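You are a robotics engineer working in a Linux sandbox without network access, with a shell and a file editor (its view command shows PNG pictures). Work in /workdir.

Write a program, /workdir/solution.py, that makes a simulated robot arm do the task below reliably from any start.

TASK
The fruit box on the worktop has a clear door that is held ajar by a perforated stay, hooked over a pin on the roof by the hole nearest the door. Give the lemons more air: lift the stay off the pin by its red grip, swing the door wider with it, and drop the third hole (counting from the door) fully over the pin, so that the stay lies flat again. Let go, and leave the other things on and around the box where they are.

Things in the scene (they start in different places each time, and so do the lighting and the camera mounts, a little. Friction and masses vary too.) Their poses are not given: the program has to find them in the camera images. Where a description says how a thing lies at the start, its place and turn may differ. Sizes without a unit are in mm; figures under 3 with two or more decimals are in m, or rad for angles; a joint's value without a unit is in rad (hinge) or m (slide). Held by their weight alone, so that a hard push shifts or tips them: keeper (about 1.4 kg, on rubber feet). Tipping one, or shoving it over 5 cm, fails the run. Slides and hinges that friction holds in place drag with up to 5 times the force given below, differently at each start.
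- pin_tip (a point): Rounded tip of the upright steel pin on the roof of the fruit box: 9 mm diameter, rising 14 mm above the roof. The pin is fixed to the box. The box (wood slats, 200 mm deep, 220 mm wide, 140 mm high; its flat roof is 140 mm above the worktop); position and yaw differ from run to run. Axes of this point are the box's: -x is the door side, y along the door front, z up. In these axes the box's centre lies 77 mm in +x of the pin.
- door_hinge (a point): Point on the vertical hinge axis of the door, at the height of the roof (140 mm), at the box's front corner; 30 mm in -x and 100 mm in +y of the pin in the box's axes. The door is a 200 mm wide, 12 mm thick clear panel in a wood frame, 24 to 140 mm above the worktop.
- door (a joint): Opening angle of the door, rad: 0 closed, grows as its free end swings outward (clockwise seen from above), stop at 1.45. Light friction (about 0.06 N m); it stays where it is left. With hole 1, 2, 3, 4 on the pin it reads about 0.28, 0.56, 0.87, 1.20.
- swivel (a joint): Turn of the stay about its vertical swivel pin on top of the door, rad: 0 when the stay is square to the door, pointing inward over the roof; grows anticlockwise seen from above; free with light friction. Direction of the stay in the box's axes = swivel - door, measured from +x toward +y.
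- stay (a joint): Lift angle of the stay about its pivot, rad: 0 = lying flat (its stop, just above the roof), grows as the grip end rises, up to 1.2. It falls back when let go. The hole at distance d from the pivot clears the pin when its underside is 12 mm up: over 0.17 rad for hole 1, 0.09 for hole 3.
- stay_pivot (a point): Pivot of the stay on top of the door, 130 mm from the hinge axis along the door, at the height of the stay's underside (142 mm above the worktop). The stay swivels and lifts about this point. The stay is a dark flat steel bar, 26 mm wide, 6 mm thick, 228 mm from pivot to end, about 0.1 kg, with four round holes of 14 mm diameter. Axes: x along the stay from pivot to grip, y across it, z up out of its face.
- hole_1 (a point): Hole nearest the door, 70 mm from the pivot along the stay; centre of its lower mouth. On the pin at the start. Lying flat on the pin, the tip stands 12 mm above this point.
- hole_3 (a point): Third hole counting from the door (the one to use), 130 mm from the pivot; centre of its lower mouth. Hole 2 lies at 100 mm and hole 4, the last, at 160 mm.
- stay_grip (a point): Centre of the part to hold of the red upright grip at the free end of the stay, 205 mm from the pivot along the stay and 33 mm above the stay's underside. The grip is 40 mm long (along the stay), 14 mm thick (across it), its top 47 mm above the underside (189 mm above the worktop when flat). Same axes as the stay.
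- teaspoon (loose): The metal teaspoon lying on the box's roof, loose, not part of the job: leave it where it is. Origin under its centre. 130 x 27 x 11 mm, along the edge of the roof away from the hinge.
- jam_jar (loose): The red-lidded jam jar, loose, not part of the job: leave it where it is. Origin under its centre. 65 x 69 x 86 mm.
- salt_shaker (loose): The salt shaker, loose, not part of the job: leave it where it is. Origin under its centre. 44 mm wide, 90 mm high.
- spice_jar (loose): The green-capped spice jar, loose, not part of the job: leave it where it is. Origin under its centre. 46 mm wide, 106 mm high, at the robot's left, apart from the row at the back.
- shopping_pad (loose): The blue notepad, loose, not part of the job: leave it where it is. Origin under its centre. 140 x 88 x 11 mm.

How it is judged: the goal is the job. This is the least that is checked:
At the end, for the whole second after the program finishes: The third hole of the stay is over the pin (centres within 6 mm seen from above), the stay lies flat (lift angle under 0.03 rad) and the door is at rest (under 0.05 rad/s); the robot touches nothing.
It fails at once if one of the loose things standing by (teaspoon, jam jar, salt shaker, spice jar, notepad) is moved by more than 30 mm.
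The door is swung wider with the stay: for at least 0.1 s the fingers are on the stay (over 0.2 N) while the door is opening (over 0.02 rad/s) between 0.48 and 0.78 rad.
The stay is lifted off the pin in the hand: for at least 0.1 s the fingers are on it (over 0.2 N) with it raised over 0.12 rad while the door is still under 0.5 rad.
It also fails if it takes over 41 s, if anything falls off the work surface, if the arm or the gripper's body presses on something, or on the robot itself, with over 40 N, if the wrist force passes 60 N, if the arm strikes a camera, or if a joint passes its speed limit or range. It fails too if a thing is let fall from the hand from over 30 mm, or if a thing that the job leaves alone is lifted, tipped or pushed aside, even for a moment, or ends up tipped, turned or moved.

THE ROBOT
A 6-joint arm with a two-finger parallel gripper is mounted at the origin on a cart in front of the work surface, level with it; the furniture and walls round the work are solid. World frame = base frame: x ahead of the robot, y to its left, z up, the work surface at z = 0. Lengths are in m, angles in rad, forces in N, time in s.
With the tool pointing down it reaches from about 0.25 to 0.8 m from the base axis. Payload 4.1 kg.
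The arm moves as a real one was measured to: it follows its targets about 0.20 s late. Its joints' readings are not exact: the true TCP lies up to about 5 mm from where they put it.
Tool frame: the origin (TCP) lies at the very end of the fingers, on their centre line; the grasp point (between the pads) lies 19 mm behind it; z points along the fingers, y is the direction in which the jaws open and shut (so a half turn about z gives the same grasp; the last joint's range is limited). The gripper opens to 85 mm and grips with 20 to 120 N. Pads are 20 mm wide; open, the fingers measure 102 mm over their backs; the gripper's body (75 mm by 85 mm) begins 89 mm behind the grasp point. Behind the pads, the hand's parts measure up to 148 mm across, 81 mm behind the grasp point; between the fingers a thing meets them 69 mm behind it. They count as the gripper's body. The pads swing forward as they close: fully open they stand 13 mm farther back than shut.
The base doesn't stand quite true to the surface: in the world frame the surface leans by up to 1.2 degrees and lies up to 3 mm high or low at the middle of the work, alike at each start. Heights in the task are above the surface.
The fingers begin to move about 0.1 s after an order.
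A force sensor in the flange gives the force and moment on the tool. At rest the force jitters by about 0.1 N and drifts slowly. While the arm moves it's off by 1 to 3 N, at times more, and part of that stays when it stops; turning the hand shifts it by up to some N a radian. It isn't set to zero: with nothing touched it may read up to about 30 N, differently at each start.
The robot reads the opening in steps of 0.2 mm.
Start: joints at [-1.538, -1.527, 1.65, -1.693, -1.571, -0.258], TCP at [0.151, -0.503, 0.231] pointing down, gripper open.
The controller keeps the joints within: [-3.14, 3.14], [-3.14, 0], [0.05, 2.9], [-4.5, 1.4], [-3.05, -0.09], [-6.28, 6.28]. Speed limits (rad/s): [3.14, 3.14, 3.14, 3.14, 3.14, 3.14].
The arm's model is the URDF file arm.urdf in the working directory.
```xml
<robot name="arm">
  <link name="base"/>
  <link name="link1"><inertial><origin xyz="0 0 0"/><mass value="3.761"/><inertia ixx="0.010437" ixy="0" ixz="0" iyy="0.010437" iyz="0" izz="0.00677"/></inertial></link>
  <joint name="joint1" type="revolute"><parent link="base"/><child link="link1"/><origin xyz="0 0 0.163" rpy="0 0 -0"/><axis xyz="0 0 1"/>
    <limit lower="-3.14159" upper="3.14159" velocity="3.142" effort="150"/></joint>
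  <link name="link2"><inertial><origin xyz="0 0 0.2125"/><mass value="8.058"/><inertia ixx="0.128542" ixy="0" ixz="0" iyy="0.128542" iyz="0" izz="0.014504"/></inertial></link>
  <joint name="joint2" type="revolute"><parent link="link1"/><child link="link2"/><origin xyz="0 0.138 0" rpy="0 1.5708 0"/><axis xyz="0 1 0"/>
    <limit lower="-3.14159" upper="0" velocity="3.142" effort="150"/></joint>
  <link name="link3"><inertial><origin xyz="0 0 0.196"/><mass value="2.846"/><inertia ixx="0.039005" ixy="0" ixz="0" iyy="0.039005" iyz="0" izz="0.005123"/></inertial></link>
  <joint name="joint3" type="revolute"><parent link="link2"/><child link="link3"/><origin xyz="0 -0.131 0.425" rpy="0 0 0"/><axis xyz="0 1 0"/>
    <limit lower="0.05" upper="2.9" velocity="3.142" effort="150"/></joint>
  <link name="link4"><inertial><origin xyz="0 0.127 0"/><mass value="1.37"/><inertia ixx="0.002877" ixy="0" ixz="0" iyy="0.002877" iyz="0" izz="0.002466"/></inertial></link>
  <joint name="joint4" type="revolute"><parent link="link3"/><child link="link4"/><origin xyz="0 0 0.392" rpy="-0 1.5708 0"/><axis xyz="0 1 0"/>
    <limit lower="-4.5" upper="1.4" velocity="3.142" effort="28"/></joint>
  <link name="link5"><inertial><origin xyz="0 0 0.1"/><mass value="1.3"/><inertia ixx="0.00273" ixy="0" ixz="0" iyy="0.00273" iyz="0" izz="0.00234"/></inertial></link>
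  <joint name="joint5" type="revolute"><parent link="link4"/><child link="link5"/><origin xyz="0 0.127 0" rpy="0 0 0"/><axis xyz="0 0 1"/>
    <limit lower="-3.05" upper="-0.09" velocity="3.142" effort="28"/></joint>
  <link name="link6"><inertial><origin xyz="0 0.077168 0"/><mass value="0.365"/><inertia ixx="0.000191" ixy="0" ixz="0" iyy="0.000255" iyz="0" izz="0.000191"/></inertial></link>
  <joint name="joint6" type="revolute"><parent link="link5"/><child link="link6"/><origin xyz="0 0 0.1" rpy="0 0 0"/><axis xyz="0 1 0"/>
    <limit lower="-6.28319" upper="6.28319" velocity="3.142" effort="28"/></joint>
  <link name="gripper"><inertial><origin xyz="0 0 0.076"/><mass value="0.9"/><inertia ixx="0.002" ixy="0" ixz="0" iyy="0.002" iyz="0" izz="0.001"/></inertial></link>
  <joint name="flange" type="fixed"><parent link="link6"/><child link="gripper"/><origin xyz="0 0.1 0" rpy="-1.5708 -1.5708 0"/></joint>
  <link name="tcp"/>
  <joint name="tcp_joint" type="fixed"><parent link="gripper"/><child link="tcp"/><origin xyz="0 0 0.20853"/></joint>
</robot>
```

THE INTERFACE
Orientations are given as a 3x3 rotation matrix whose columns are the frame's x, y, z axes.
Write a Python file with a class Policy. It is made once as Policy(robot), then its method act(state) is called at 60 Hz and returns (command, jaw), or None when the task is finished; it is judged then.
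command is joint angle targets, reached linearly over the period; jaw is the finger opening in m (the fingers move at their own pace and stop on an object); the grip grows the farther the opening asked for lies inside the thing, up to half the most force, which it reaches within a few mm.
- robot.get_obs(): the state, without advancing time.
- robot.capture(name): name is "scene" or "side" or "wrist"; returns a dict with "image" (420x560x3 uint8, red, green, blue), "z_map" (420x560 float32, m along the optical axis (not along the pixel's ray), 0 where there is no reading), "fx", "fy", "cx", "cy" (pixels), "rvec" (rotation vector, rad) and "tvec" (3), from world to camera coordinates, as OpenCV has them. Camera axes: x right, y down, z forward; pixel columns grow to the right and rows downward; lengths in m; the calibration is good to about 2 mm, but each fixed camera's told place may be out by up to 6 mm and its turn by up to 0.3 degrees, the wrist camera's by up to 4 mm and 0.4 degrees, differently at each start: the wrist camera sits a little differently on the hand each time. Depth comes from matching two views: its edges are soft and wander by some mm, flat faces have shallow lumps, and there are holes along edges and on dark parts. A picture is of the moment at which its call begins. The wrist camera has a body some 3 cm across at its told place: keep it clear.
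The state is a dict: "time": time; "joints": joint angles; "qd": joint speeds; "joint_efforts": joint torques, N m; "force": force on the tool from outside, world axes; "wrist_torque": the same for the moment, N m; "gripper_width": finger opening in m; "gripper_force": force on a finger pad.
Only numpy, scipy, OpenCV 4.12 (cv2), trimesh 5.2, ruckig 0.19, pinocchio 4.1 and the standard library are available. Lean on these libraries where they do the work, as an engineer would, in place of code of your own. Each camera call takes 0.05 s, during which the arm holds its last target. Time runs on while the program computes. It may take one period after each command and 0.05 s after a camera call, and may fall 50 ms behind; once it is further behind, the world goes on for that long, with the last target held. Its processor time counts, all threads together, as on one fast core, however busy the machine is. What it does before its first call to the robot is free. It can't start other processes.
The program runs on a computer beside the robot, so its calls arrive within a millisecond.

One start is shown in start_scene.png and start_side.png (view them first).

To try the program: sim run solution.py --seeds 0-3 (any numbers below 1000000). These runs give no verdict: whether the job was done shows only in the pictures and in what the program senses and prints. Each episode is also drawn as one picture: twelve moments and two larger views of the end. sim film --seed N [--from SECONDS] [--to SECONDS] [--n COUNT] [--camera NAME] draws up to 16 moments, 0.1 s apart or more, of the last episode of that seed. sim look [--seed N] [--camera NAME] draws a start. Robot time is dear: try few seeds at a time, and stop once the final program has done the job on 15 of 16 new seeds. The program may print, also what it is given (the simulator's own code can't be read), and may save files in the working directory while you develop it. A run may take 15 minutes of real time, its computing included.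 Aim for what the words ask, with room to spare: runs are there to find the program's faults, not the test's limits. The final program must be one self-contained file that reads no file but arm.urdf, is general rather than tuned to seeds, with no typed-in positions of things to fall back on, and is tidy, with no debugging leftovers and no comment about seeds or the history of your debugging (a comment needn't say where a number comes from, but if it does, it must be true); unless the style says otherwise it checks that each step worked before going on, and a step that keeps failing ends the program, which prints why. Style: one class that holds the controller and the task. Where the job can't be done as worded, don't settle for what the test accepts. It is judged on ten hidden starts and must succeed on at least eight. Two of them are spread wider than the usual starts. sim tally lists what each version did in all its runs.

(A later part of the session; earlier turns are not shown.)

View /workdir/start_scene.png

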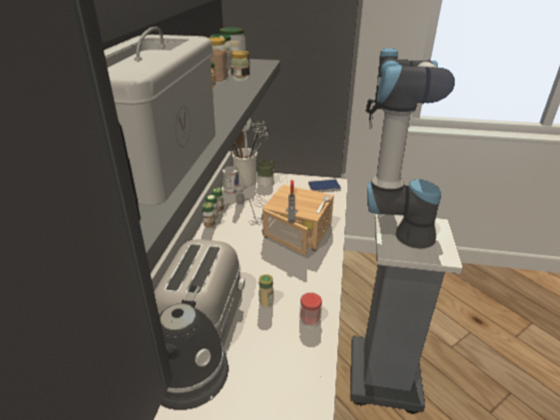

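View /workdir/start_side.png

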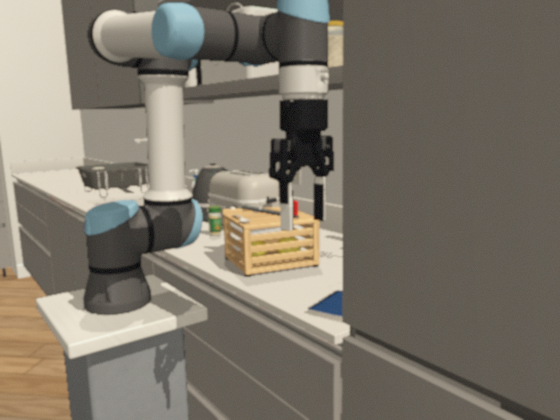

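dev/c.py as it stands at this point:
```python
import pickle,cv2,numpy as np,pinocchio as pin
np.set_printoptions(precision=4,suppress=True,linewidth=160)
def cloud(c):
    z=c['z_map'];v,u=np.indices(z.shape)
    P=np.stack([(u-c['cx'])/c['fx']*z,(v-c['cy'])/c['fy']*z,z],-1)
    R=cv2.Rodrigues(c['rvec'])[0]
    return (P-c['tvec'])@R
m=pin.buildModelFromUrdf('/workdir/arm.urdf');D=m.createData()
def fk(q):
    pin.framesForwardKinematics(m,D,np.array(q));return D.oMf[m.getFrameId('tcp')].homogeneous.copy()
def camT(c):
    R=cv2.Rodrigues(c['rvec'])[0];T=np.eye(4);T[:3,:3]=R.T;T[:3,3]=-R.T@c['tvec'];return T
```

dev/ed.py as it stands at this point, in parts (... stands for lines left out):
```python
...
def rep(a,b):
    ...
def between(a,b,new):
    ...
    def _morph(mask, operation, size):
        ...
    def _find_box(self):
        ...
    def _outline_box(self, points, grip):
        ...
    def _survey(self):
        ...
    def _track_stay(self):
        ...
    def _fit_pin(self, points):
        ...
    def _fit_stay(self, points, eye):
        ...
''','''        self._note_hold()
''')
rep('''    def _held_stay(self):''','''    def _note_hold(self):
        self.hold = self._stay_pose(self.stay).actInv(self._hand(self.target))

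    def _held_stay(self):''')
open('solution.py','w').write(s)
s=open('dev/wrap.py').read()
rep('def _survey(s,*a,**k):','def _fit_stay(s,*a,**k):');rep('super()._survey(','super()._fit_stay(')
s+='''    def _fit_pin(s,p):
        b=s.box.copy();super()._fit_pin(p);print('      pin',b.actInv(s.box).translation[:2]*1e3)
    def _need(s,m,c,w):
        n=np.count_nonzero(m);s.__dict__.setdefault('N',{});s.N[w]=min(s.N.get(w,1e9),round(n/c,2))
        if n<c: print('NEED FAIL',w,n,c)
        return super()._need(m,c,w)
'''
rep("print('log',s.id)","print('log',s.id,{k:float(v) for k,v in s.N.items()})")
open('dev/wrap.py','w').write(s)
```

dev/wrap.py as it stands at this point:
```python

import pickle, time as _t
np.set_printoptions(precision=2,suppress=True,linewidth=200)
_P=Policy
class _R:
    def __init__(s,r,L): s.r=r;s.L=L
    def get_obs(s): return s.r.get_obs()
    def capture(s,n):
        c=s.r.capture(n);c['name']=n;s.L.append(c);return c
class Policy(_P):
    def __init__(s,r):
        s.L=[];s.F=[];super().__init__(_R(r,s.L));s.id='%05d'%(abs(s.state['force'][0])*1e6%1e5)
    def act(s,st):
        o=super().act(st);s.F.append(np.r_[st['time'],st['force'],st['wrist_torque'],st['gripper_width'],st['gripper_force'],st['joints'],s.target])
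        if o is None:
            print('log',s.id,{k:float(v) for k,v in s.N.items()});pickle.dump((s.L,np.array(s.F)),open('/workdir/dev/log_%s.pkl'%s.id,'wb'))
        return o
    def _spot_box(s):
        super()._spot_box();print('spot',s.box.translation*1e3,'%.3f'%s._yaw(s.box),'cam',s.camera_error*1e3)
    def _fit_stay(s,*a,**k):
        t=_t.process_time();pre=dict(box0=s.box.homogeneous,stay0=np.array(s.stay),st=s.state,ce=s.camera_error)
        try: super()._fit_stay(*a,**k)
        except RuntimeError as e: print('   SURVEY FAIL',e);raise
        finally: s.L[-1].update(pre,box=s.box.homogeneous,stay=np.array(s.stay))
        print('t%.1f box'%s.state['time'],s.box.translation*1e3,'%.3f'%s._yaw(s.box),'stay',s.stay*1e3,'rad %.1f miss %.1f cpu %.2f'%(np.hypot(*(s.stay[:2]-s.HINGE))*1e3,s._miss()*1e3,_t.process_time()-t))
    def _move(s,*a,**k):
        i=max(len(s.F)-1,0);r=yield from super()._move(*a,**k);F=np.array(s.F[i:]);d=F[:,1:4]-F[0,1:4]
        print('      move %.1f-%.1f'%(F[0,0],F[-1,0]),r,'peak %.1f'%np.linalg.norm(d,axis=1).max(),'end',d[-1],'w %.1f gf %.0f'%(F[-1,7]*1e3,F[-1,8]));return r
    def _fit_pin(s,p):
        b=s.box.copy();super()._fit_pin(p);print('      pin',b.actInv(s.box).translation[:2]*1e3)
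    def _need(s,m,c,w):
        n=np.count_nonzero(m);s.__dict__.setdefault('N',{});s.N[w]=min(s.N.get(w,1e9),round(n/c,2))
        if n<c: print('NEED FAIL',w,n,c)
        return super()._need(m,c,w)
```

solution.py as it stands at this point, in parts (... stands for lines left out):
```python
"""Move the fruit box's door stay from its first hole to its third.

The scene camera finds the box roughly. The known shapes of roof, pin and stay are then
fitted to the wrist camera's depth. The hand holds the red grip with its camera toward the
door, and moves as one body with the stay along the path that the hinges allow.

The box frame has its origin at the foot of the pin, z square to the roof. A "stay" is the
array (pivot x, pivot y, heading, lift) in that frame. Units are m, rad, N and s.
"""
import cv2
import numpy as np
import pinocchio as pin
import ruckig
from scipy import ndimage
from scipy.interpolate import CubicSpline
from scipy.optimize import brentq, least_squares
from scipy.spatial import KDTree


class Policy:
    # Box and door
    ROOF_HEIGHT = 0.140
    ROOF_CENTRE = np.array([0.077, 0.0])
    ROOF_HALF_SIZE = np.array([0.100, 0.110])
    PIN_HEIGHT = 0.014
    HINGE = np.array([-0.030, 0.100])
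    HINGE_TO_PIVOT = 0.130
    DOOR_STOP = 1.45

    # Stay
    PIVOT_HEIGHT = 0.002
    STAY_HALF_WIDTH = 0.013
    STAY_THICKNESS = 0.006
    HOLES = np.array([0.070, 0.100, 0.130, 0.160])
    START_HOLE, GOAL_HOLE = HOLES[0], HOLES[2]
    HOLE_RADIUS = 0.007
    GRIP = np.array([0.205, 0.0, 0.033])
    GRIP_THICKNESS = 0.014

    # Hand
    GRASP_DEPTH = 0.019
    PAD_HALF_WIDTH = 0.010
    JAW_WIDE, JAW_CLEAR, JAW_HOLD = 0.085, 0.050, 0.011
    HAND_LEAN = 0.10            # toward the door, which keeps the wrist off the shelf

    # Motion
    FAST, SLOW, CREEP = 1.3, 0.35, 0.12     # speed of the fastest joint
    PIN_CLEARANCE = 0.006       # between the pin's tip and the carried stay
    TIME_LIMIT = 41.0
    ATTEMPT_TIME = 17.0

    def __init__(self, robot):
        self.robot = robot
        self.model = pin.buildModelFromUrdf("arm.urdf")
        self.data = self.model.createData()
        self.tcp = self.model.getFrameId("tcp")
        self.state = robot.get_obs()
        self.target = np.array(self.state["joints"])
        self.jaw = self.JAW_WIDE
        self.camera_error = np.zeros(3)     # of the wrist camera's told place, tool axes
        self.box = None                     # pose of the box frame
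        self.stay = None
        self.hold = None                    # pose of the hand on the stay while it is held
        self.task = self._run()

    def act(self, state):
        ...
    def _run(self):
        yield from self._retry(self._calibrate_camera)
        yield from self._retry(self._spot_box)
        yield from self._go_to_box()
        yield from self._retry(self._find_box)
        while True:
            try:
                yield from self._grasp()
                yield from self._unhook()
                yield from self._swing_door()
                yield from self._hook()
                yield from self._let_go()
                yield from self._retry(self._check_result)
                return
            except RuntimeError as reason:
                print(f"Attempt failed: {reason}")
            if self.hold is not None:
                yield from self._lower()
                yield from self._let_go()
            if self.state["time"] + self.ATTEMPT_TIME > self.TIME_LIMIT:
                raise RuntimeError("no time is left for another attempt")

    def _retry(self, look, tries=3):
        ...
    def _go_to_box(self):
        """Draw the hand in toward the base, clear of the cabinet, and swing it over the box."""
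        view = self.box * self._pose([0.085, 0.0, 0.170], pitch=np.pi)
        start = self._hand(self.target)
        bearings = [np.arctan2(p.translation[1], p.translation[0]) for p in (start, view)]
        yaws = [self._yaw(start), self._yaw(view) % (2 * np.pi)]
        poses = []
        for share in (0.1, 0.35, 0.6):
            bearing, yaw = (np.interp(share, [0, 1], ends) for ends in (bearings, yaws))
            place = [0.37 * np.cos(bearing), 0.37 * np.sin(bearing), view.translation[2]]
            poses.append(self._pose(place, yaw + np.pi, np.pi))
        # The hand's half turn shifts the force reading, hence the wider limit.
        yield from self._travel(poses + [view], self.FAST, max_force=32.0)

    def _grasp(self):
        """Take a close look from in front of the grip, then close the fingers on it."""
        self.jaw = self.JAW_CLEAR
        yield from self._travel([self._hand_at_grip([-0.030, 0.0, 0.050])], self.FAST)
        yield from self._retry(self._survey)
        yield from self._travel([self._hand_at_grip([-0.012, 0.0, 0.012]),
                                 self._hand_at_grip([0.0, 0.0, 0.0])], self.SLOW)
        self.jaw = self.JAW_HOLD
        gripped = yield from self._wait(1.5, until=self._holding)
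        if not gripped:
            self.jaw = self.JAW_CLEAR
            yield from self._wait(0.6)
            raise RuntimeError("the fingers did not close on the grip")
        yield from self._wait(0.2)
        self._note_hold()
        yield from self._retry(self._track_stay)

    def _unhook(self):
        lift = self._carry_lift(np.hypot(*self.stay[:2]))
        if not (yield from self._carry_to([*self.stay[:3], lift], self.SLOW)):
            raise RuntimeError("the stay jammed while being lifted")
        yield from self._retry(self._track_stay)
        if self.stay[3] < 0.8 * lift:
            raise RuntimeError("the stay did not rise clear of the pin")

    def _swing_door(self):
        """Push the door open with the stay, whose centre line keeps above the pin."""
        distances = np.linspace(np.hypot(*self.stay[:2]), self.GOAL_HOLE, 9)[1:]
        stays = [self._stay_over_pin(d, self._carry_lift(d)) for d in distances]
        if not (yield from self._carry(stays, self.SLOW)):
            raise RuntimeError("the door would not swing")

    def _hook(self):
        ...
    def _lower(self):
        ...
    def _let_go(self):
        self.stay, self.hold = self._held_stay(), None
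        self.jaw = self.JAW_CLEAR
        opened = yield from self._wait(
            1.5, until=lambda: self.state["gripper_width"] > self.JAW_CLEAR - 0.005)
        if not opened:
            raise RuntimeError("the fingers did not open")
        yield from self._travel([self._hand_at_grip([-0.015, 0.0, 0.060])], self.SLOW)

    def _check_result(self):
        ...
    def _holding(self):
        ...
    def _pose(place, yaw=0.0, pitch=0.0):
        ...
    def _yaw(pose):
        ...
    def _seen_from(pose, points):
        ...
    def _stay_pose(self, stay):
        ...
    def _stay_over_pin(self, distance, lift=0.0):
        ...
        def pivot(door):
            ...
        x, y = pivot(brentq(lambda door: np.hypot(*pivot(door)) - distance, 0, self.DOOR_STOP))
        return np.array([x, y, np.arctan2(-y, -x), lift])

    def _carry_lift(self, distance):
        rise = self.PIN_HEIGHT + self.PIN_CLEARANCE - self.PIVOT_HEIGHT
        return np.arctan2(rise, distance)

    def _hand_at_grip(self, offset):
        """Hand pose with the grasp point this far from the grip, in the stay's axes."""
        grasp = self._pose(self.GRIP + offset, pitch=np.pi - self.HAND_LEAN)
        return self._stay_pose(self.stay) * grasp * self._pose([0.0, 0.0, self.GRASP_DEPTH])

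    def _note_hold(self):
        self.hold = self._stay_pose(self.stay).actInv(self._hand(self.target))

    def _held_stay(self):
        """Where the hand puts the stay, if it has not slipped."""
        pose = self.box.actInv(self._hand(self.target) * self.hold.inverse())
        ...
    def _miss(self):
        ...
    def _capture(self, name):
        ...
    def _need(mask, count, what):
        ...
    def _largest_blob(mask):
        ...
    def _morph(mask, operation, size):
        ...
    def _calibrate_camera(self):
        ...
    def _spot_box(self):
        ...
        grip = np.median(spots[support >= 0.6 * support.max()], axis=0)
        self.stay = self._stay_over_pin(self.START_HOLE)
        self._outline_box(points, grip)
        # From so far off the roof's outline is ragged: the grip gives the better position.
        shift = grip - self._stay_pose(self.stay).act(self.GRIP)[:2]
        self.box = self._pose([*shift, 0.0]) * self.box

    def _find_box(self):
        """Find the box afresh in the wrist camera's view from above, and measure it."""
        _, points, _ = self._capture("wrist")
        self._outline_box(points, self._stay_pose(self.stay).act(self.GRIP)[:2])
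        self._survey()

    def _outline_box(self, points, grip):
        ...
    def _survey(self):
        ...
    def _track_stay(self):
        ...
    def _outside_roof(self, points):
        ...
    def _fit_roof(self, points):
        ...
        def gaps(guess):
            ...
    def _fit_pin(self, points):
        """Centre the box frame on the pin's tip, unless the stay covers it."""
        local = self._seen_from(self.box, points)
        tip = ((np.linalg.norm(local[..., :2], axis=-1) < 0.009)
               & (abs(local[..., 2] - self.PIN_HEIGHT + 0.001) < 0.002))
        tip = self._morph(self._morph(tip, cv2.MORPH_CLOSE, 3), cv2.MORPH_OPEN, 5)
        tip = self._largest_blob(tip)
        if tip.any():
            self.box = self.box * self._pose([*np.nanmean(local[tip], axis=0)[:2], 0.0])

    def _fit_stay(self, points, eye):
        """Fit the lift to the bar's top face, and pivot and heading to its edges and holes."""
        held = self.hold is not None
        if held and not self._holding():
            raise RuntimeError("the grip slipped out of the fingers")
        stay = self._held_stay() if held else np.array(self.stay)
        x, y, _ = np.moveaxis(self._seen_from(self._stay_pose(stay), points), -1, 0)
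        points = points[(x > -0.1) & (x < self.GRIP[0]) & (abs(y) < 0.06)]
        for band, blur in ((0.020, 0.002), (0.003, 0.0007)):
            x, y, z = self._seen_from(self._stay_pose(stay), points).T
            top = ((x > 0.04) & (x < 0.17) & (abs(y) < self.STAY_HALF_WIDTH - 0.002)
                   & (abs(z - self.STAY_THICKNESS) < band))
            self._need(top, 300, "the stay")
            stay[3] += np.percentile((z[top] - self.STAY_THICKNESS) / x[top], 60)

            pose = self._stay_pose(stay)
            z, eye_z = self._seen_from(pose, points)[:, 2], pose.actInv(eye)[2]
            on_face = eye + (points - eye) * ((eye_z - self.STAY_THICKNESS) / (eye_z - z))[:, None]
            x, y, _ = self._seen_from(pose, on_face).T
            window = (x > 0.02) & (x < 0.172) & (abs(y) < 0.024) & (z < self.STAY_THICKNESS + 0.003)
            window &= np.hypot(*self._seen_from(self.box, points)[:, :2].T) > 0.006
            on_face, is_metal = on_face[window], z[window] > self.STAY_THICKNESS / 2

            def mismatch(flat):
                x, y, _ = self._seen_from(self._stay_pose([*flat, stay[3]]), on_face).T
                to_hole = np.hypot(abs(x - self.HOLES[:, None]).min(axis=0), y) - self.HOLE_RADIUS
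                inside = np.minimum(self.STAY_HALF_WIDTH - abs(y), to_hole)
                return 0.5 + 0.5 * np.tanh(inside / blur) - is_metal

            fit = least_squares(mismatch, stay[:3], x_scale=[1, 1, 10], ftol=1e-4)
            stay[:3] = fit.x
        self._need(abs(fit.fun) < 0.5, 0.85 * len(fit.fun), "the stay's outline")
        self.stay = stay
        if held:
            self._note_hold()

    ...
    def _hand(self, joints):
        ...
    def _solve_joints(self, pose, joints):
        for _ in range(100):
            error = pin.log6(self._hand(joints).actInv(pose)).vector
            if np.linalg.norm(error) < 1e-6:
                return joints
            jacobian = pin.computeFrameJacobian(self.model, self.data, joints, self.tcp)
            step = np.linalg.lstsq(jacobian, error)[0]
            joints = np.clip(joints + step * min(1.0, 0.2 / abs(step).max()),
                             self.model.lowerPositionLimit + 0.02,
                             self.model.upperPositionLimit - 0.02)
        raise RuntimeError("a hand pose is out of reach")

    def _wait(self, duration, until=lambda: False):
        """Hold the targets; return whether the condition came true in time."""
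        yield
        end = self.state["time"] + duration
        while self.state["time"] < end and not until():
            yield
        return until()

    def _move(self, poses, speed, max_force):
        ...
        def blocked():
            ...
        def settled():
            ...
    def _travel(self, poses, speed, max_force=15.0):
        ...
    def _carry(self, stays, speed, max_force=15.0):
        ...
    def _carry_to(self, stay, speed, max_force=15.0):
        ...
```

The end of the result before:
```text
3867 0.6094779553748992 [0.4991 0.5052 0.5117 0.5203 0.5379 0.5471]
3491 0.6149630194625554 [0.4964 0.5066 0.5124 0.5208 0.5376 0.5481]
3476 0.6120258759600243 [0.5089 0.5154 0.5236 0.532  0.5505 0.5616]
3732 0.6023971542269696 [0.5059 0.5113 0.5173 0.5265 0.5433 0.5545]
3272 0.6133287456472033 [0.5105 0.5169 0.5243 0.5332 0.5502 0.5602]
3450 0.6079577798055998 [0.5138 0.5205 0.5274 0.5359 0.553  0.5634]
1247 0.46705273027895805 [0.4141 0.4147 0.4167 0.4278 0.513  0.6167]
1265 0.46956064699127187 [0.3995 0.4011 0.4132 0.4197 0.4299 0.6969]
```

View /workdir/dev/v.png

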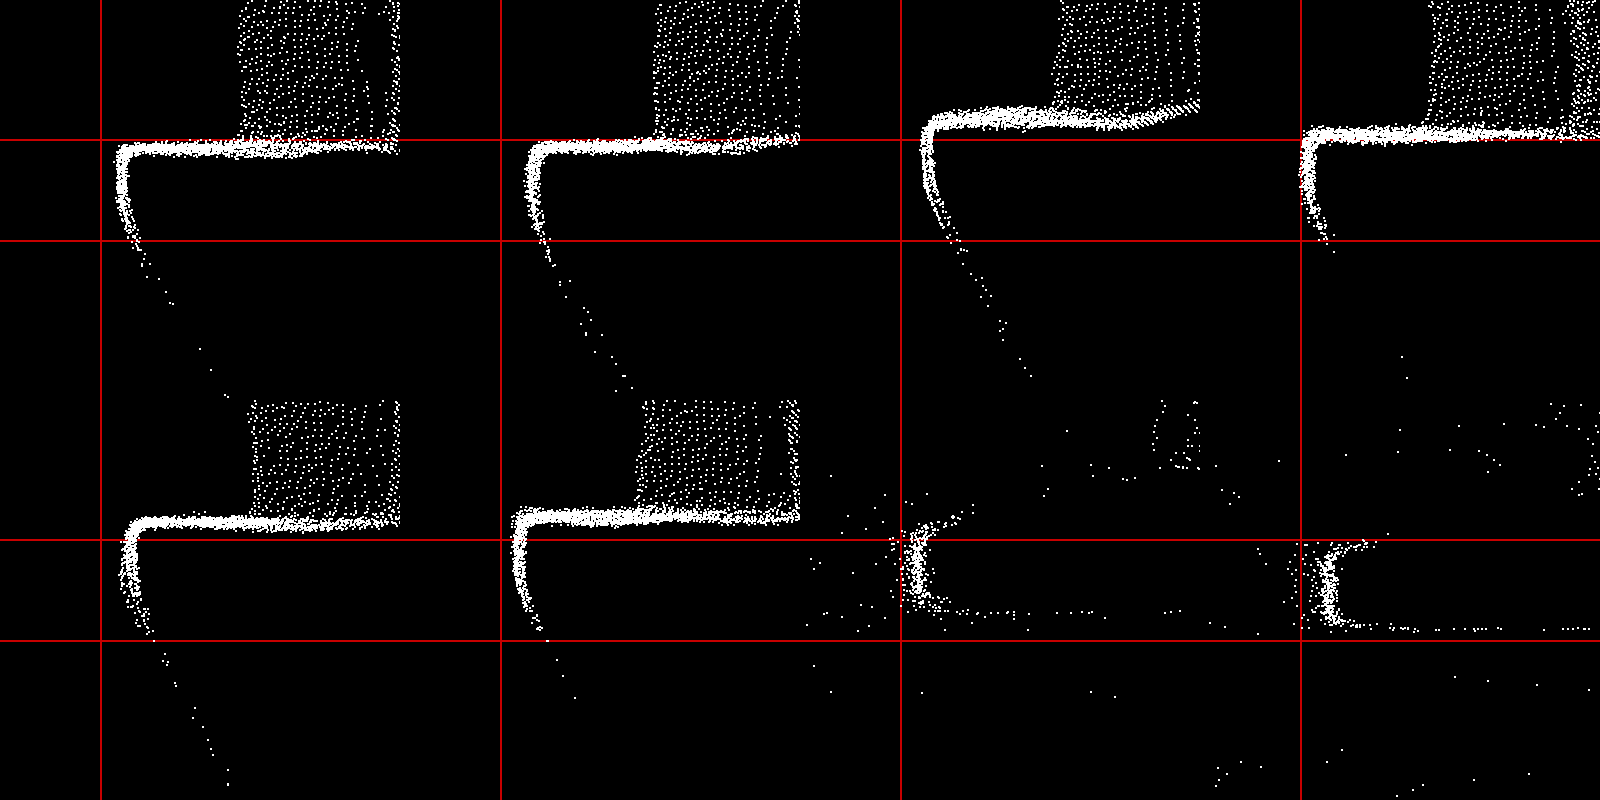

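```bash
cd /workdir; cp solution.py dev/sol_v1.py; cat > dev/ed3.py <<'E'
s=open('solution.py').read()
def rep(a,b):
    global s
    assert s.count(a)==1,(a,s.count(a));s=s.replace(a,b)
def between(a,b,new):
    global s
    i=s.index(a);j=s.index(b,i);s=s[:i]+new+s[j:]
rep('''along the path that the hinges allow.
''','''along the path that the hinges allow. It leans
toward the door by as much as the wrist needs to keep clear of the shelf above the worktop.
''')
rep('''    HAND_LEAN = 0.10            # toward the door, which keeps the wrist off the shelf
''','''    WRIST_RADIUS = 0.060        # of a ball round each wrist joint
    LEANS = np.linspace(0.1, 0.7, 13)           # choices for the hand's lean toward the door
    STAND_OFF = np.array([-0.055, 0.0, 0.025])  # from the grip, before and after holding it
''')
rep('''    TIME_LIMIT =''','''    SHELF_CLEARANCE = 0.015
    TIME_LIMIT =''')
rep('''    PIN_HEIGHT = 0.014
''','''    PIN_HEIGHT = 0.014
    PIN_RADIUS = 0.0045
''')
rep('''        self.stay = None
''','''        self.pin_offset = np.zeros(2)       # of the pin from where the roof's outline puts it
        self.shelf = None                   # (x, z) of the shelf's lower front edge
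        self.stay = None
        self.lean = None
''')
rep('''        yield from self._go_to_box()
        yield from self._retry(self._find_box)
''','''        yield from self._retry(self._spot_shelf)
        yield from self._go_to_box()
        yield from self._retry(self._find_box)
        self._choose_lean()
''')
rep('view = self.box * self._pose([0.085, 0.0, 0.170], pitch=np.pi)','view = self._off_shelf(self.box * self._pose([0.085, 0.0, 0.170], pitch=np.pi))')
between('    def _grasp(self)','        self.jaw = self.JAW_HOLD','''    def _choose_lean(self):
        """Take the most upright hand that keeps clear of the shelf through the whole job."""
        ends = [self.stay, self._stay_over_pin(self.GOAL_HOLE)]
        stays = ends + self._swing_path()
        gaps = []
        for lean in self.LEANS:
            poses = [self._hand_on(stay, lean) for stay in stays]
            poses += [self._hand_on(stay, lean, self.STAND_OFF) for stay in ends]
            gaps.append(min(map(self._shelf_gap, poses)))
            if gaps[-1] >= self.SHELF_CLEARANCE:
                break
        if max(gaps) < 0:
            raise RuntimeError("the box stands too far under the shelf")
        self.lean = self.LEANS[np.argmax(gaps)]

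    def _grasp(self):
        """Take a close look from in front of the grip, then close the fingers on it."""
        self.jaw = self.JAW_CLEAR
        start, end = self._hand(self.target), self._hand_on(self.stay, self.lean, self.STAND_OFF)
        way = [self._off_shelf(pin.SE3.Interpolate(start, end, share))
               for share in (0.2, 0.4, 0.6, 0.8)]
        yield from self._travel(way + [end], self.FAST)
        yield from self._retry(self._survey)
        yield from self._travel([self._hand_on(self.stay, self.lean, share * self.STAND_OFF)
                                 for share in (0.5, 0.0)], self.SLOW)
''')
between('    def _swing_door','            raise RuntimeError("the door would','''    def _swing_door(self):
        if not (yield from self._carry(self._swing_path()[1:], self.SLOW)):
''')
rep('self._hand_at_grip([-0.015, 0.0, 0.060])','self._hand_on(self.stay, self.lean, self.STAND_OFF)')
between('    def _hand_at_grip','    def _note_hold','''    def _swing_path(self):
        """Lifted stays from here to the goal hole, each with its centre line above the pin."""
        distances = np.linspace(np.hypot(*self.stay[:2]), self.GOAL_HOLE, 9)
        return [self._stay_over_pin(d, self._carry_lift(d)) for d in distances]

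    def _hand_on(self, stay, lean, offset=0.0):
        """Hand pose with the grasp point at this offset from the grip, in the stay's axes."""
        grasp = self._pose(self.GRIP + offset, pitch=np.pi - lean)
        return self._stay_pose(stay) * grasp * self._pose([0.0, 0.0, self.GRASP_DEPTH])

''')
rep('''    def _find_box(self):''','''    def _spot_shelf(self):
        """Find the lower front edge of whatever overhangs the worktop at the wrist's height."""
        _, points, _ = self._capture("scene")
        x, y, z = np.moveaxis(points, -1, 0)
        overhead = (x > 0.35) & (abs(y) < 0.3) & (z > 0.38) & (z < 0.7)
        x, _, z = points[self._need(overhead, 500, "the shelf")].T
        front = np.percentile(x, 3)
        self.shelf = np.array([front, np.percentile(z[abs(x - front) < 0.015], 2)])

    def _find_box(self):''')
rep("unless the stay covers it.","or by its last offset if partly covered.")
between('        if tip.any():','    def _fit_stay','''        seen = local[tip & np.isfinite(local[..., 2])][:, :2].astype(np.float32)
        if len(seen) and cv2.contourArea(cv2.convexHull(seen)) > 0.5 * np.pi * self.PIN_RADIUS**2:
            self.pin_offset = seen.mean(axis=0)
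        self.box = self.box * self._pose([*self.pin_offset, 0.0])

''')
rep('''    def _wait(self''','''    def _shelf_gap(self, pose):
        """Distance between wrist and shelf with the hand in this pose."""
        self._hand(self._solve_joints(pose, self.target))
        wrist = np.array([self.data.oMi[joint].translation for joint in (4, 5, 6)])
        short_of_shelf = np.maximum(self.shelf - wrist[:, [0, 2]], 0.0)
        return np.linalg.norm(short_of_shelf, axis=1).min() - self.WRIST_RADIUS

    def _off_shelf(self, pose):
        """Draw a hand pose back toward the base until the wrist is well clear of the shelf."""
        while self._shelf_gap(pose) < 1.5 * self.SHELF_CLEARANCE:
            pose = self._pose([-0.003, 0.0, 0.0]) * pose
        return pose

    def _wait(self''')
open('solution.py','w').write(s)
s=open('dev/wrap.py').read()
rep("b=s.box.copy();super()._fit_pin(p);print('      pin',b.actInv(s.box).translation[:2]*1e3)",
"""A=[];f=cv2.contourArea;cv2.contourArea=lambda h:(A.append(f(h)),A[-1])[1]
        super()._fit_pin(p);cv2.contourArea=f;print('      pin',s.pin_offset*1e3,'area',np.array(A)*1e6)
    def _choose_lean(s):
        super()._choose_lean();print('LEAN',s.lean,s.shelf)""")
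open('dev/wrap.py','w').write(s)
E
python3 dev/ed3.py
cat > dev/kin.py <<'E'
from c import *
import sys,itertools
sys.path.insert(0,'.')
from solution import Policy
q0=np.array([-1.538,-1.527,1.65,-1.693,-1.571,-.258])
class R:
    def get_obs(s): return dict(joints=q0)
class K(Policy):
    def _calibrate_camera(s):pass
    _find_box=_spot_box=_spot_shelf=_check_result=_calibrate_camera
    def _survey(s):
        if s.hold is not None:s.stay=s._held_stay()
    _track_stay=_survey
for cx,cy,a in itertools.product((.36,.48,.52,.56,.59),(-.17,.1),(-.6,-.3,0,.6)):
    p=K(R());p.shelf=np.array([.61,.507]);p.box=p._pose([cx,cy,.14],a-np.pi/2)*p._pose([-.077,0,0]);p.stay=p._stay_over_pin(.07)
    Q=[q0];t=0;g=[];cab=[];cam=[]
    while True:
        o=p.act(dict(time=t,joints=Q[-1],force=np.zeros(3),gripper_width=p.jaw,gripper_force=20));t+=1/60
        if o is None:break
        Q.append(o[0]);T=fk(o[0]);W=np.array([D.oMi[j].translation for j in(4,5,6)])
        g.append(np.linalg.norm(np.maximum(p.shelf-W[:,::2],0),axis=1).min()-.06)
        H=np.array([[.069,.013,-.189,1],[0,.059,-.1,1],[0,-.059,-.1,1]])@T.T
        cam.append(np.linalg.norm(np.maximum(p.shelf-H[:,0:3:2],0),axis=1).min()-.015)
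        cab.append(min(np.linalg.norm(np.maximum((X[:,:2]-[.28,-.43])*[-1,1],0),axis=1).min()-r for X,r in((W,.06),(H,.015))))
    Q=np.array(Q)
    print(cx,cy,a,'lean',p.lean and round(p.lean,2),'t %.1f gap %.0f@%.1f cam %.0f cab %.0f v %.1f'%(t,min(g)*1e3,np.argmin(g)/60,min(cam)*1e3,min(cab)*1e3,abs(np.diff(Q,axis=0)).max()*60) if g else '',Q.min(0).round(1),Q.max(0).round(1))
E
python3 dev/kin.py
```

```text
0.36 -0.17 -0.6 lean 0.1 t 9.7 gap 142@9.7 cam 189 cab 58 v 1.4 [-1.6 -1.9  1.6 -2.  -1.9 -2.2] [-0.6 -1.5  2.1 -1.4 -1.6 -0.3]
0.36 -0.17 -0.3 lean 0.1 t 9.8 gap 164@4.8 cam 204 cab 58 v 1.4 [-1.6 -2.   1.6 -2.1 -1.8 -2.4] [-0.6 -1.5  2.1 -1.4 -1.6 -0.3]
0.36 -0.17 0 lean 0.1 t 9.8 gap 156@4.5 cam 199 cab 58 v 1.3 [-1.6 -2.   1.6 -2.1 -1.8 -2.7] [-0.6 -1.5  2.1 -1.4 -1.6 -0.3]
0.36 -0.17 0.6 lean 0.1 t 10.1 gap 151@5.0 cam 204 cab 58 v 1.3 [-1.6 -2.   1.6 -2.2 -1.7 -3.3] [-0.7 -1.5  2.2 -1.4 -1.5 -0.3]
0.36 0.1 -0.6 lean 0.1 t 10.1 gap 142@10.0 cam 162 cab 58 v 1.5 [-1.6 -1.9  1.6 -1.8 -1.9 -1.5] [ 0.1 -1.5  2.1 -1.4 -1.6 -0.3]
0.36 0.1 -0.3 lean 0.1 t 9.9 gap 164@4.8 cam 167 cab 58 v 1.5 [-1.6 -1.9  1.6 -1.9 -1.9 -1.8] [ 0.1 -1.5  2.1 -1.4 -1.6 -0.3]
0.36 0.1 0 lean 0.1 t 9.8 gap 156@4.2 cam 174 cab 58 v 1.5 [-1.6 -1.9  1.6 -1.9 -1.9 -2.1] [ 0.1 -1.5  2.1 -1.4 -1.6 -0.3]
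0.36 0.1 0.6 lean 0.1 t 9.9 gap 151@4.5 cam 189 cab 58 v 1.3 [-1.5 -2.   1.6 -2.1 -1.8 -2.6] [ 0.1 -1.5  2.2 -1.4 -1.6 -0.3]
0.48 -0.17 -0.6 lean 0.1 t 9.4 gap 23@9.3 cam 70 cab 58 v 1.4 [-1.6 -1.9  1.5 -1.9 -1.9 -2. ] [-0.4 -1.4  1.8 -1.4 -1.6 -0.3]
0.48 -0.17 -0.3 lean 0.1 t 9.6 gap 45@9.5 cam 85 cab 58 v 1.4 [-1.6 -1.9  1.5 -2.  -1.9 -2.3] [-0.4 -1.4  1.9 -1.4 -1.6 -0.3]
0.48 -0.17 0 lean 0.1 t 9.6 gap 42@4.3 cam 102 cab 58 v 1.3 [-1.6 -2.   1.5 -2.1 -1.8 -2.5] [-0.5 -1.4  1.9 -1.4 -1.6 -0.3]
0.48 -0.17 0.6 lean 0.1 t 9.8 gap 37@4.9 cam 109 cab 58 v 1.3 [-1.6 -2.   1.5 -2.2 -1.7 -3.1] [-0.5 -1.4  2.  -1.4 -1.6 -0.3]
0.48 0.1 -0.6 lean 0.1 t 10.2 gap 23@10.1 cam 70 cab 58 v 1.5 [-1.6 -1.9  1.5 -1.9 -1.9 -1.5] [ 0.1 -1.4  1.9 -1.4 -1.6 -0.3]
0.48 0.1 -0.3 lean 0.1 t 9.9 gap 45@9.8 cam 85 cab 58 v 1.5 [-1.6 -1.9  1.5 -1.9 -1.9 -1.8] [ 0.1 -1.5  1.9 -1.4 -1.6 -0.3]
0.48 0.1 0 lean 0.1 t 9.7 gap 42@4.1 cam 102 cab 58 v 1.5 [-1.6 -1.9  1.5 -2.  -1.9 -2. ] [ 0.1 -1.5  1.9 -1.4 -1.6 -0.3]
0.48 0.1 0.6 lean 0.1 t 9.7 gap 37@4.4 cam 141 cab 58 v 1.3 [-1.5 -2.   1.6 -2.2 -1.8 -2.6] [ 0.1 -1.5  1.9 -1.4 -1.6 -0.3]
0.52 -0.17 -0.6 lean 0.55 t 10.6 gap 0@10.5 cam 31 cab 58 v 1.4 [-1.6 -1.9  1.4 -2.1 -2.4 -1.8] [-0.2 -1.2  1.8 -1.4 -1.6 -0.3]
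0.52 -0.17 -0.3 lean 0.65 t 11.0 gap 17@11.0 cam 45 cab 58 v 1.4 [-1.6 -1.9  1.4 -2.5 -2.4 -2.1] [-0.1 -1.3  1.9 -1.4 -1.6 -0.3]
0.52 -0.17 0 lean 0.2 t 9.9 gap 19@4.3 cam 62 cab 58 v 1.3 [-1.6 -2.   1.4 -2.2 -1.9 -2.5] [-0.4 -1.4  1.8 -1.4 -1.6 -0.3]
0.52 -0.17 0.6 lean 0.2 t 10.1 gap 25@5.0 cam 89 cab 58 v 1.3 [-1.6 -2.   1.4 -2.4 -1.8 -3.1] [-0.5 -1.4  2.  -1.4 -1.6 -0.3]
Giving up: the box stands too far under the shelf
0.52 0.1 -0.6 lean None t 2.3 gap 35@2.2 cam 31 cab 58 v 1.5 [-1.6 -1.9  1.5 -1.7 -1.6 -1.1] [-0.1 -1.5  1.8 -1.4 -1.6 -0.3]
0.52 0.1 -0.3 lean 0.6 t 10.9 gap 9@10.8 cam 45 cab 58 v 1.5 [-1.6 -1.9  1.3 -1.9 -2.4 -1.5] [ 0.3 -1.1  1.8 -1.3 -1.6 -0.3]
0.52 0.1 0 lean 0.2 t 9.8 gap 19@4.0 cam 62 cab 58 v 1.5 [-1.6 -1.9  1.4 -2.  -2.  -2. ] [ 0.1 -1.4  1.8 -1.4 -1.6 -0.3]
0.52 0.1 0.6 lean 0.2 t 9.9 gap 25@4.5 cam 142 cab 58 v 1.3 [-1.5 -2.   1.6 -2.3 -1.9 -2.6] [ 0.1 -1.4  1.9 -1.4 -1.6 -0.3]
Giving up: the box stands too far under the shelf
0.56 -0.17 -0.6 lean None t 2.1 gap 25@2.0 cam 21 cab 58 v 1.4 [-1.6 -1.9  1.4 -1.7 -1.6 -1.5] [-0.6 -1.5  1.8 -1.4 -1.6 -0.3]
0.56 -0.17 -0.3 lean 0.65 t 11.0 gap 17@10.9 cam 38 cab 58 v 1.4 [-1.6 -1.9  1.4 -2.4 -2.4 -2.1] [-0.1 -1.2  1.8 -1.4 -1.6 -0.3]
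0.56 -0.17 0 lean 0.6 t 11.0 gap 15@10.9 cam 55 cab 58 v 1.4 [-1.6 -2.   1.4 -2.7 -2.3 -2.4] [-0.1 -1.3  1.9 -1.4 -1.6 -0.3]
0.56 -0.17 0.6 lean 0.3 t 10.4 gap 17@5.1 cam 88 cab 58 v 1.3 [-1.6 -2.   1.4 -2.6 -1.8 -3. ] [-0.4 -1.3  1.9 -1.4 -1.6 -0.3]
Giving up: the box stands too far under the shelf
0.56 0.1 -0.6 lean None t 2.3 gap 25@2.2 cam 21 cab 58 v 1.5 [-1.6 -1.9  1.4 -1.7 -1.6 -1. ] [-0.1 -1.5  1.8 -1.4 -1.6 -0.3]
Giving up: the box stands too far under the shelf
0.56 0.1 -0.3 lean None t 2.3 gap 25@2.2 cam 38 cab 58 v 1.5 [-1.6 -1.9  1.4 -1.7 -1.6 -1.4] [-0.1 -1.5  1.8 -1.4 -1.6 -0.3]
0.56 0.1 0 lean 0.6 t 10.9 gap 15@10.8 cam 55 cab 58 v 1.5 [-1.6 -1.9  1.4 -2.2 -2.4 -1.9] [ 0.3 -1.2  1.8 -1.4 -1.6 -0.3]
0.56 0.1 0.6 lean 0.3 t 10.2 gap 17@4.6 cam 141 cab 58 v 1.3 [-1.5 -2.   1.6 -2.4 -2.  -2.6] [ 0.2 -1.3  1.8 -1.4 -1.6 -0.3]
Giving up: the box stands too far under the shelf
0.59 -0.17 -0.6 lean None t 2.1 gap 25@2.0 cam 21 cab 58 v 1.4 [-1.6 -1.9  1.4 -1.7 -1.6 -1.5] [-0.6 -1.5  1.8 -1.4 -1.6 -0.3]
0.59 -0.17 -0.3 lean 0.7 t 11.3 gap 6@11.2 cam 38 cab 58 v 1.4 [-1.6 -1.9  1.3 -2.4 -2.5 -2. ] [-0.1 -1.1  1.8 -1.4 -1.6 -0.3]
0.59 -0.17 0 lean 0.65 t 11.1 gap 17@11.1 cam 55 cab 58 v 1.4 [-1.6 -2.   1.4 -2.8 -2.4 -2.4] [-0.1 -1.2  1.9 -1.4 -1.6 -0.3]
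0.59 -0.17 0.6 lean 0.4 t 10.6 gap 19@5.2 cam 88 cab 58 v 1.3 [-1.6 -2.   1.4 -2.7 -1.9 -3. ] [-0.3 -1.3  1.9 -1.4 -1.6 -0.3]
Giving up: the box stands too far under the shelf
0.59 0.1 -0.6 lean None t 2.3 gap 25@2.2 cam 21 cab 58 v 1.5 [-1.6 -1.9  1.4 -1.7 -1.6 -1. ] [-0.1 -1.5  1.8 -1.4 -1.6 -0.3]
Giving up: the box stands too far under the shelf
0.59 0.1 -0.3 lean None t 2.3 gap 25@2.2 cam 38 cab 58 v 1.5 [-1.6 -1.9  1.4 -1.7 -1.6 -1.4] [-0.1 -1.5  1.8 -1.4 -1.6 -0.3]
0.59 0.1 0 lean 0.7 t 11.4 gap 12@11.3 cam 55 cab 58 v 1.5 [-1.6 -1.9  1.3 -2.2 -2.5 -1.8] [ 0.3 -1.1  1.8 -1.4 -1.6 -0.3]
Giving up: a hand pose is out of reach
0.59 0.1 0.6 lean None  [-1.5 -1.5  1.6 -1.7 -1.6 -0.3] [-1.5 -1.5  1.6 -1.7 -1.6 -0.3]
```

```bash
cd /workdir; cat > dev/ed4.py <<'E'
s=open('solution.py').read()
def rep(a,b):
    global s
    assert s.count(a)==1,(a,s.count(a));s=s.replace(a,b)
rep('toward the door by as much','along the stay by as much')
rep('''    LEANS = np.linspace(0.1, 0.7, 13)           # choices for the hand's lean toward the door
    STAND_OFF = np.array([-0.055, 0.0, 0.025])  # from the grip, before and after holding it
''','''    LEANS = sorted(np.linspace(-0.7, 0.7, 15), key=lambda lean: abs(lean - 0.11))   # doorward
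''')
rep('[self._hand_on(stay, lean, self.STAND_OFF) for','[self._hand_on(stay, lean, away=1.0) for')
rep('start, end = self._hand(self.target), self._hand_on(self.stay, self.lean, self.STAND_OFF)','start, end = self._hand(self.target), self._hand_on(self.stay, self.lean, away=1.0)')
rep('''self.lean, share * self.STAND_OFF)
                                 for share in (0.5, 0.0)]''','''self.lean, away)
                                 for away in (0.5, 0.0)]''')
rep('self.lean, self.STAND_OFF)','self.lean, away=1.0)')
rep('''offset=0.0):
        """Hand pose with the grasp point at this offset from the grip, in the stay's axes."""
''','''away=0.0):
        """Hand pose on the grip (away = 0) or standing off it on the side it leans to (1)."""
        offset = away * np.array([-np.clip(0.2 * lean, -0.055, 0.055), 0.0,
                                  max(0.050 - 0.07 * abs(lean), 0.025)])
''')
rep('''            error = pin.log6(self._hand(joints).actInv(pose)).vector
''','''            remaining = self._hand(joints).actInv(pose)
            error = np.concatenate([remaining.translation, pin.log3(remaining.rotation)])
''')
open('solution.py','w').write(s)
E
python3 dev/ed4.py; sed -i 's/(.36,.48,.52,.56,.59),(-.17,.1),(-.6,-.3,0,.6)/(.49,.52,.55,.58),(-.17,.1),(-.6,-.45,-.3,-.15,0,.6)/' dev/kin.py; python3 dev/kin.py
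```

```text
0.49 -0.17 -0.6 lean 0.1 t 9.4 gap 20@7.2 cam 60 cab 58 v 1.4 [-1.6 -1.9  1.5 -1.9 -1.9 -2. ] [-0.4 -1.4  1.8 -1.4 -1.6 -0.3]
0.49 -0.17 -0.45 lean 0.1 t 9.5 gap 29@5.3 cam 67 cab 58 v 1.4 [-1.6 -1.9  1.5 -2.  -1.9 -2.1] [-0.4 -1.4  1.8 -1.4 -1.6 -0.3]
0.49 -0.17 -0.3 lean 0.1 t 9.6 gap 31@3.5 cam 75 cab 58 v 1.4 [-1.6 -1.9  1.5 -2.  -1.9 -2.3] [-0.4 -1.4  1.8 -1.4 -1.6 -0.3]
0.49 -0.17 -0.15 lean 0.1 t 9.6 gap 30@3.7 cam 83 cab 58 v 1.4 [-1.6 -1.9  1.5 -2.1 -1.8 -2.4] [-0.5 -1.4  1.9 -1.4 -1.6 -0.3]
0.49 -0.17 0 lean 0.1 t 9.6 gap 28@3.9 cam 92 cab 58 v 1.3 [-1.6 -2.   1.5 -2.1 -1.8 -2.5] [-0.5 -1.4  1.9 -1.4 -1.6 -0.3]
0.49 -0.17 0.6 lean 0.1 t 9.7 gap 27@4.5 cam 103 cab 58 v 1.3 [-1.6 -2.   1.5 -2.2 -1.7 -3.1] [-0.5 -1.4  2.  -1.4 -1.6 -0.3]
0.49 0.1 -0.6 lean 0.1 t 10.2 gap 20@7.4 cam 60 cab 58 v 1.5 [-1.6 -1.9  1.5 -1.9 -1.9 -1.5] [ 0.1 -1.4  1.8 -1.4 -1.6 -0.3]
0.49 0.1 -0.45 lean 0.1 t 10.0 gap 29@5.5 cam 67 cab 58 v 1.5 [-1.6 -1.9  1.5 -1.9 -1.9 -1.6] [ 0.1 -1.4  1.8 -1.4 -1.6 -0.3]
0.49 0.1 -0.3 lean 0.1 t 9.9 gap 31@3.6 cam 75 cab 58 v 1.5 [-1.6 -1.9  1.5 -1.9 -1.9 -1.8] [ 0.1 -1.5  1.8 -1.4 -1.6 -0.3]
0.49 0.1 -0.15 lean 0.1 t 9.7 gap 30@3.6 cam 83 cab 58 v 1.5 [-1.6 -1.9  1.5 -1.9 -1.9 -1.9] [ 0.1 -1.5  1.8 -1.4 -1.6 -0.3]
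0.49 0.1 0 lean 0.1 t 9.7 gap 28@3.7 cam 92 cab 58 v 1.5 [-1.6 -1.9  1.5 -2.  -1.9 -2. ] [ 0.1 -1.5  1.9 -1.4 -1.6 -0.3]
0.49 0.1 0.6 lean 0.1 t 9.6 gap 27@4.1 cam 103 cab 58 v 1.3 [-1.5 -2.   1.5 -2.2 -1.8 -2.6] [ 0.1 -1.4  1.9 -1.4 -1.6 -0.3]
0.52 -0.17 -0.6 lean -0.3 t 9.6 gap 18@5.5 cam 31 cab -13 v 1.4 [-1.6 -1.9  1.4 -1.9 -1.6 -2.2] [-0.6 -1.3  1.9 -1.4 -1.3 -0.3]
0.52 -0.17 -0.45 lean 0.7 t 11.3 gap 20@11.2 cam 37 cab 58 v 1.4 [-1.6 -1.9  1.4 -2.3 -2.5 -1.9] [-0.1 -1.2  1.8 -1.4 -1.6 -0.3]
0.52 -0.17 -0.3 lean 0.7 t 11.4 gap 20@3.1 cam 45 cab 58 v 1.4 [-1.6 -1.9  1.4 -2.5 -2.5 -2.1] [-0.1 -1.3  1.9 -1.4 -1.6 -0.3]
0.52 -0.17 -0.15 lean 0.6 t 10.9 gap 19@10.9 cam 53 cab 58 v 1.4 [-1.6 -1.9  1.4 -2.6 -2.3 -2.3] [-0.2 -1.4  2.  -1.4 -1.6 -0.3]
0.52 -0.17 0 lean 0.2 t 9.8 gap 16@4.0 cam 62 cab 58 v 1.3 [-1.6 -2.   1.4 -2.2 -1.9 -2.5] [-0.4 -1.4  1.8 -1.4 -1.6 -0.3]
0.52 -0.17 0.6 lean 0.2 t 10.0 gap 25@4.9 cam 89 cab 58 v 1.3 [-1.6 -2.   1.4 -2.4 -1.8 -3.1] [-0.5 -1.4  2.  -1.4 -1.6 -0.3]
0.52 0.1 -0.6 lean -0.3 t 10.5 gap 18@5.9 cam 31 cab 58 v 1.5 [-1.6 -1.9  1.5 -2.1 -1.6 -1.8] [-0.1 -1.5  2.  -1.4 -1.3 -0.3]
0.52 0.1 -0.45 lean -0.6 t 10.6 gap 15@6.0 cam 37 cab 58 v 1.5 [-1.6 -1.9  1.5 -2.2 -1.6 -2.2] [-0.1 -1.4  2.2 -1.4 -1.  -0.3]
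0.52 0.1 -0.3 lean 0.6 t 10.9 gap 9@10.8 cam 45 cab 58 v 1.5 [-1.6 -1.9  1.3 -1.9 -2.4 -1.5] [ 0.3 -1.1  1.8 -1.3 -1.6 -0.3]
0.52 0.1 -0.15 lean 0.6 t 10.9 gap 19@10.8 cam 53 cab 58 v 1.5 [-1.6 -1.9  1.4 -2.1 -2.4 -1.7] [ 0.3 -1.2  1.8 -1.4 -1.6 -0.3]
0.52 0.1 0 lean 0.2 t 9.7 gap 16@3.8 cam 62 cab 58 v 1.5 [-1.6 -1.9  1.4 -2.  -2.  -2. ] [ 0.1 -1.4  1.8 -1.4 -1.6 -0.3]
0.52 0.1 0.6 lean 0.2 t 9.9 gap 25@4.5 cam 89 cab 58 v 1.3 [-1.5 -2.   1.4 -2.3 -1.9 -2.6] [ 0.1 -1.4  1.9 -1.4 -1.6 -0.3]
0.55 -0.17 -0.6 lean -0.7 t 9.9 gap 16@5.7 cam 19 cab -60 v 1.4 [-1.6 -1.9  1.2 -1.9 -1.6 -2.4] [-0.6 -1.1  1.9 -1.2 -0.9 -0.3]
0.55 -0.17 -0.45 lean 0.6 t 10.7 gap 1@10.7 cam 29 cab 58 v 1.4 [-1.6 -1.9  1.4 -2.2 -2.4 -1.9] [-0.2 -1.2  1.8 -1.4 -1.6 -0.3]
0.55 -0.17 -0.3 lean 0.7 t 11.3 gap 23@3.0 cam 36 cab 58 v 1.4 [-1.6 -1.9  1.4 -2.5 -2.5 -2.1] [-0.1 -1.2  1.8 -1.4 -1.6 -0.3]
0.55 -0.17 -0.15 lean 0.7 t 11.3 gap 22@3.2 cam 48 cab 58 v 1.4 [-1.6 -1.9  1.4 -2.7 -2.4 -2.2] [-0.1 -1.3  1.9 -1.4 -1.6 -0.3]
0.55 -0.17 0 lean 0.6 t 11.0 gap 20@10.9 cam 56 cab 58 v 1.4 [-1.6 -2.   1.4 -2.8 -2.3 -2.4] [-0.2 -1.3  2.  -1.4 -1.6 -0.3]
0.55 -0.17 0.6 lean 0.3 t 10.3 gap 24@5.1 cam 89 cab 58 v 1.3 [-1.6 -2.   1.4 -2.6 -1.8 -3. ] [-0.4 -1.4  2.  -1.4 -1.6 -0.3]
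0.55 0.1 -0.6 lean -0.7 t 11.2 gap 16@6.1 cam 19 cab 58 v 1.5 [-1.6 -1.9  1.4 -2.4 -1.6 -2.1] [-0.1 -1.4  2.2 -1.4 -0.9 -0.3]
Giving up: the box stands too far under the shelf
0.55 0.1 -0.45 lean None t 2.3 gap 24@2.2 cam 29 cab 58 v 1.5 [-1.6 -1.9  1.4 -1.7 -1.6 -1.2] [-0.1 -1.5  1.8 -1.4 -1.6 -0.3]
Giving up: the box stands too far under the shelf
0.55 0.1 -0.3 lean None t 2.3 gap 23@2.2 cam 36 cab 58 v 1.5 [-1.6 -1.9  1.4 -1.7 -1.6 -1.4] [-0.1 -1.5  1.8 -1.4 -1.6 -0.3]
0.55 0.1 -0.15 lean 0.6 t 10.9 gap 9@10.9 cam 48 cab 58 v 1.5 [-1.6 -1.9  1.3 -2.1 -2.4 -1.7] [ 0.3 -1.1  1.8 -1.4 -1.6 -0.3]
0.55 0.1 0 lean 0.6 t 10.9 gap 20@10.8 cam 56 cab 58 v 1.5 [-1.6 -1.9  1.4 -2.2 -2.4 -1.9] [ 0.3 -1.2  1.8 -1.4 -1.6 -0.3]
0.55 0.1 0.6 lean 0.3 t 10.2 gap 24@4.6 cam 89 cab 58 v 1.3 [-1.5 -2.   1.4 -2.4 -2.  -2.6] [ 0.2 -1.4  1.9 -1.4 -1.6 -0.3]
Giving up: the box stands too far under the shelf
0.58 -0.17 -0.6 lean None t 2.1 gap 23@2.0 cam 19 cab 58 v 1.4 [-1.6 -1.9  1.4 -1.7 -1.6 -1.5] [-0.6 -1.5  1.8 -1.4 -1.6 -0.3]
Giving up: the box stands too far under the shelf
0.58 -0.17 -0.45 lean None t 2.1 gap 24@2.1 cam 29 cab 58 v 1.4 [-1.6 -1.9  1.4 -1.7 -1.6 -1.7] [-0.6 -1.5  1.8 -1.4 -1.6 -0.3]
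0.58 -0.17 -0.3 lean 0.7 t 11.3 gap 11@11.2 cam 36 cab 58 v 1.4 [-1.6 -1.9  1.4 -2.5 -2.5 -2. ] [-0.1 -1.1  1.8 -1.4 -1.6 -0.3]
0.58 -0.17 -0.15 lean 0.7 t 11.3 gap 23@2.8 cam 48 cab 58 v 1.4 [-1.6 -1.9  1.4 -2.7 -2.4 -2.2] [-0.1 -1.2  1.8 -1.4 -1.6 -0.3]
0.58 -0.17 0 lean 0.7 t 11.4 gap 21@3.4 cam 56 cab 58 v 1.4 [-1.6 -2.   1.4 -2.9 -2.4 -2.4] [-0.1 -1.3  1.9 -1.4 -1.6 -0.3]
0.58 -0.17 0.6 lean 0.4 t 10.6 gap 25@2.8 cam 89 cab 58 v 1.3 [-1.6 -2.   1.4 -2.7 -1.9 -3. ] [-0.3 -1.3  1.9 -1.4 -1.6 -0.3]
Giving up: the box stands too far under the shelf
0.58 0.1 -0.6 lean None t 2.3 gap 23@2.2 cam 19 cab 58 v 1.5 [-1.6 -1.9  1.4 -1.7 -1.6 -1. ] [-0.1 -1.5  1.8 -1.4 -1.6 -0.3]
Giving up: the box stands too far under the shelf
0.58 0.1 -0.45 lean None t 2.3 gap 24@2.2 cam 29 cab 58 v 1.5 [-1.6 -1.9  1.4 -1.7 -1.6 -1.2] [-0.1 -1.5  1.8 -1.4 -1.6 -0.3]
Giving up: the box stands too far under the shelf
0.58 0.1 -0.3 lean None t 2.3 gap 23@2.2 cam 36 cab 58 v 1.5 [-1.6 -1.9  1.4 -1.7 -1.6 -1.4] [-0.1 -1.5  1.8 -1.4 -1.6 -0.3]
Giving up: the box stands too far under the shelf
0.58 0.1 -0.15 lean None t 2.3 gap 25@2.2 cam 48 cab 58 v 1.5 [-1.6 -1.9  1.4 -1.7 -1.6 -1.5] [-0.1 -1.5  1.8 -1.4 -1.6 -0.3]
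0.58 0.1 0 lean 0.7 t 11.4 gap 18@11.3 cam 56 cab 58 v 1.5 [-1.6 -1.9  1.3 -2.2 -2.5 -1.8] [ 0.3 -1.1  1.8 -1.4 -1.6 -0.3]
0.58 0.1 0.6 lean 0.4 t 10.5 gap 25@2.5 cam 89 cab 58 v 1.3 [-1.5 -2.   1.4 -2.6 -2.1 -2.5] [ 0.2 -1.3  1.9 -1.4 -1.6 -0.3]
```

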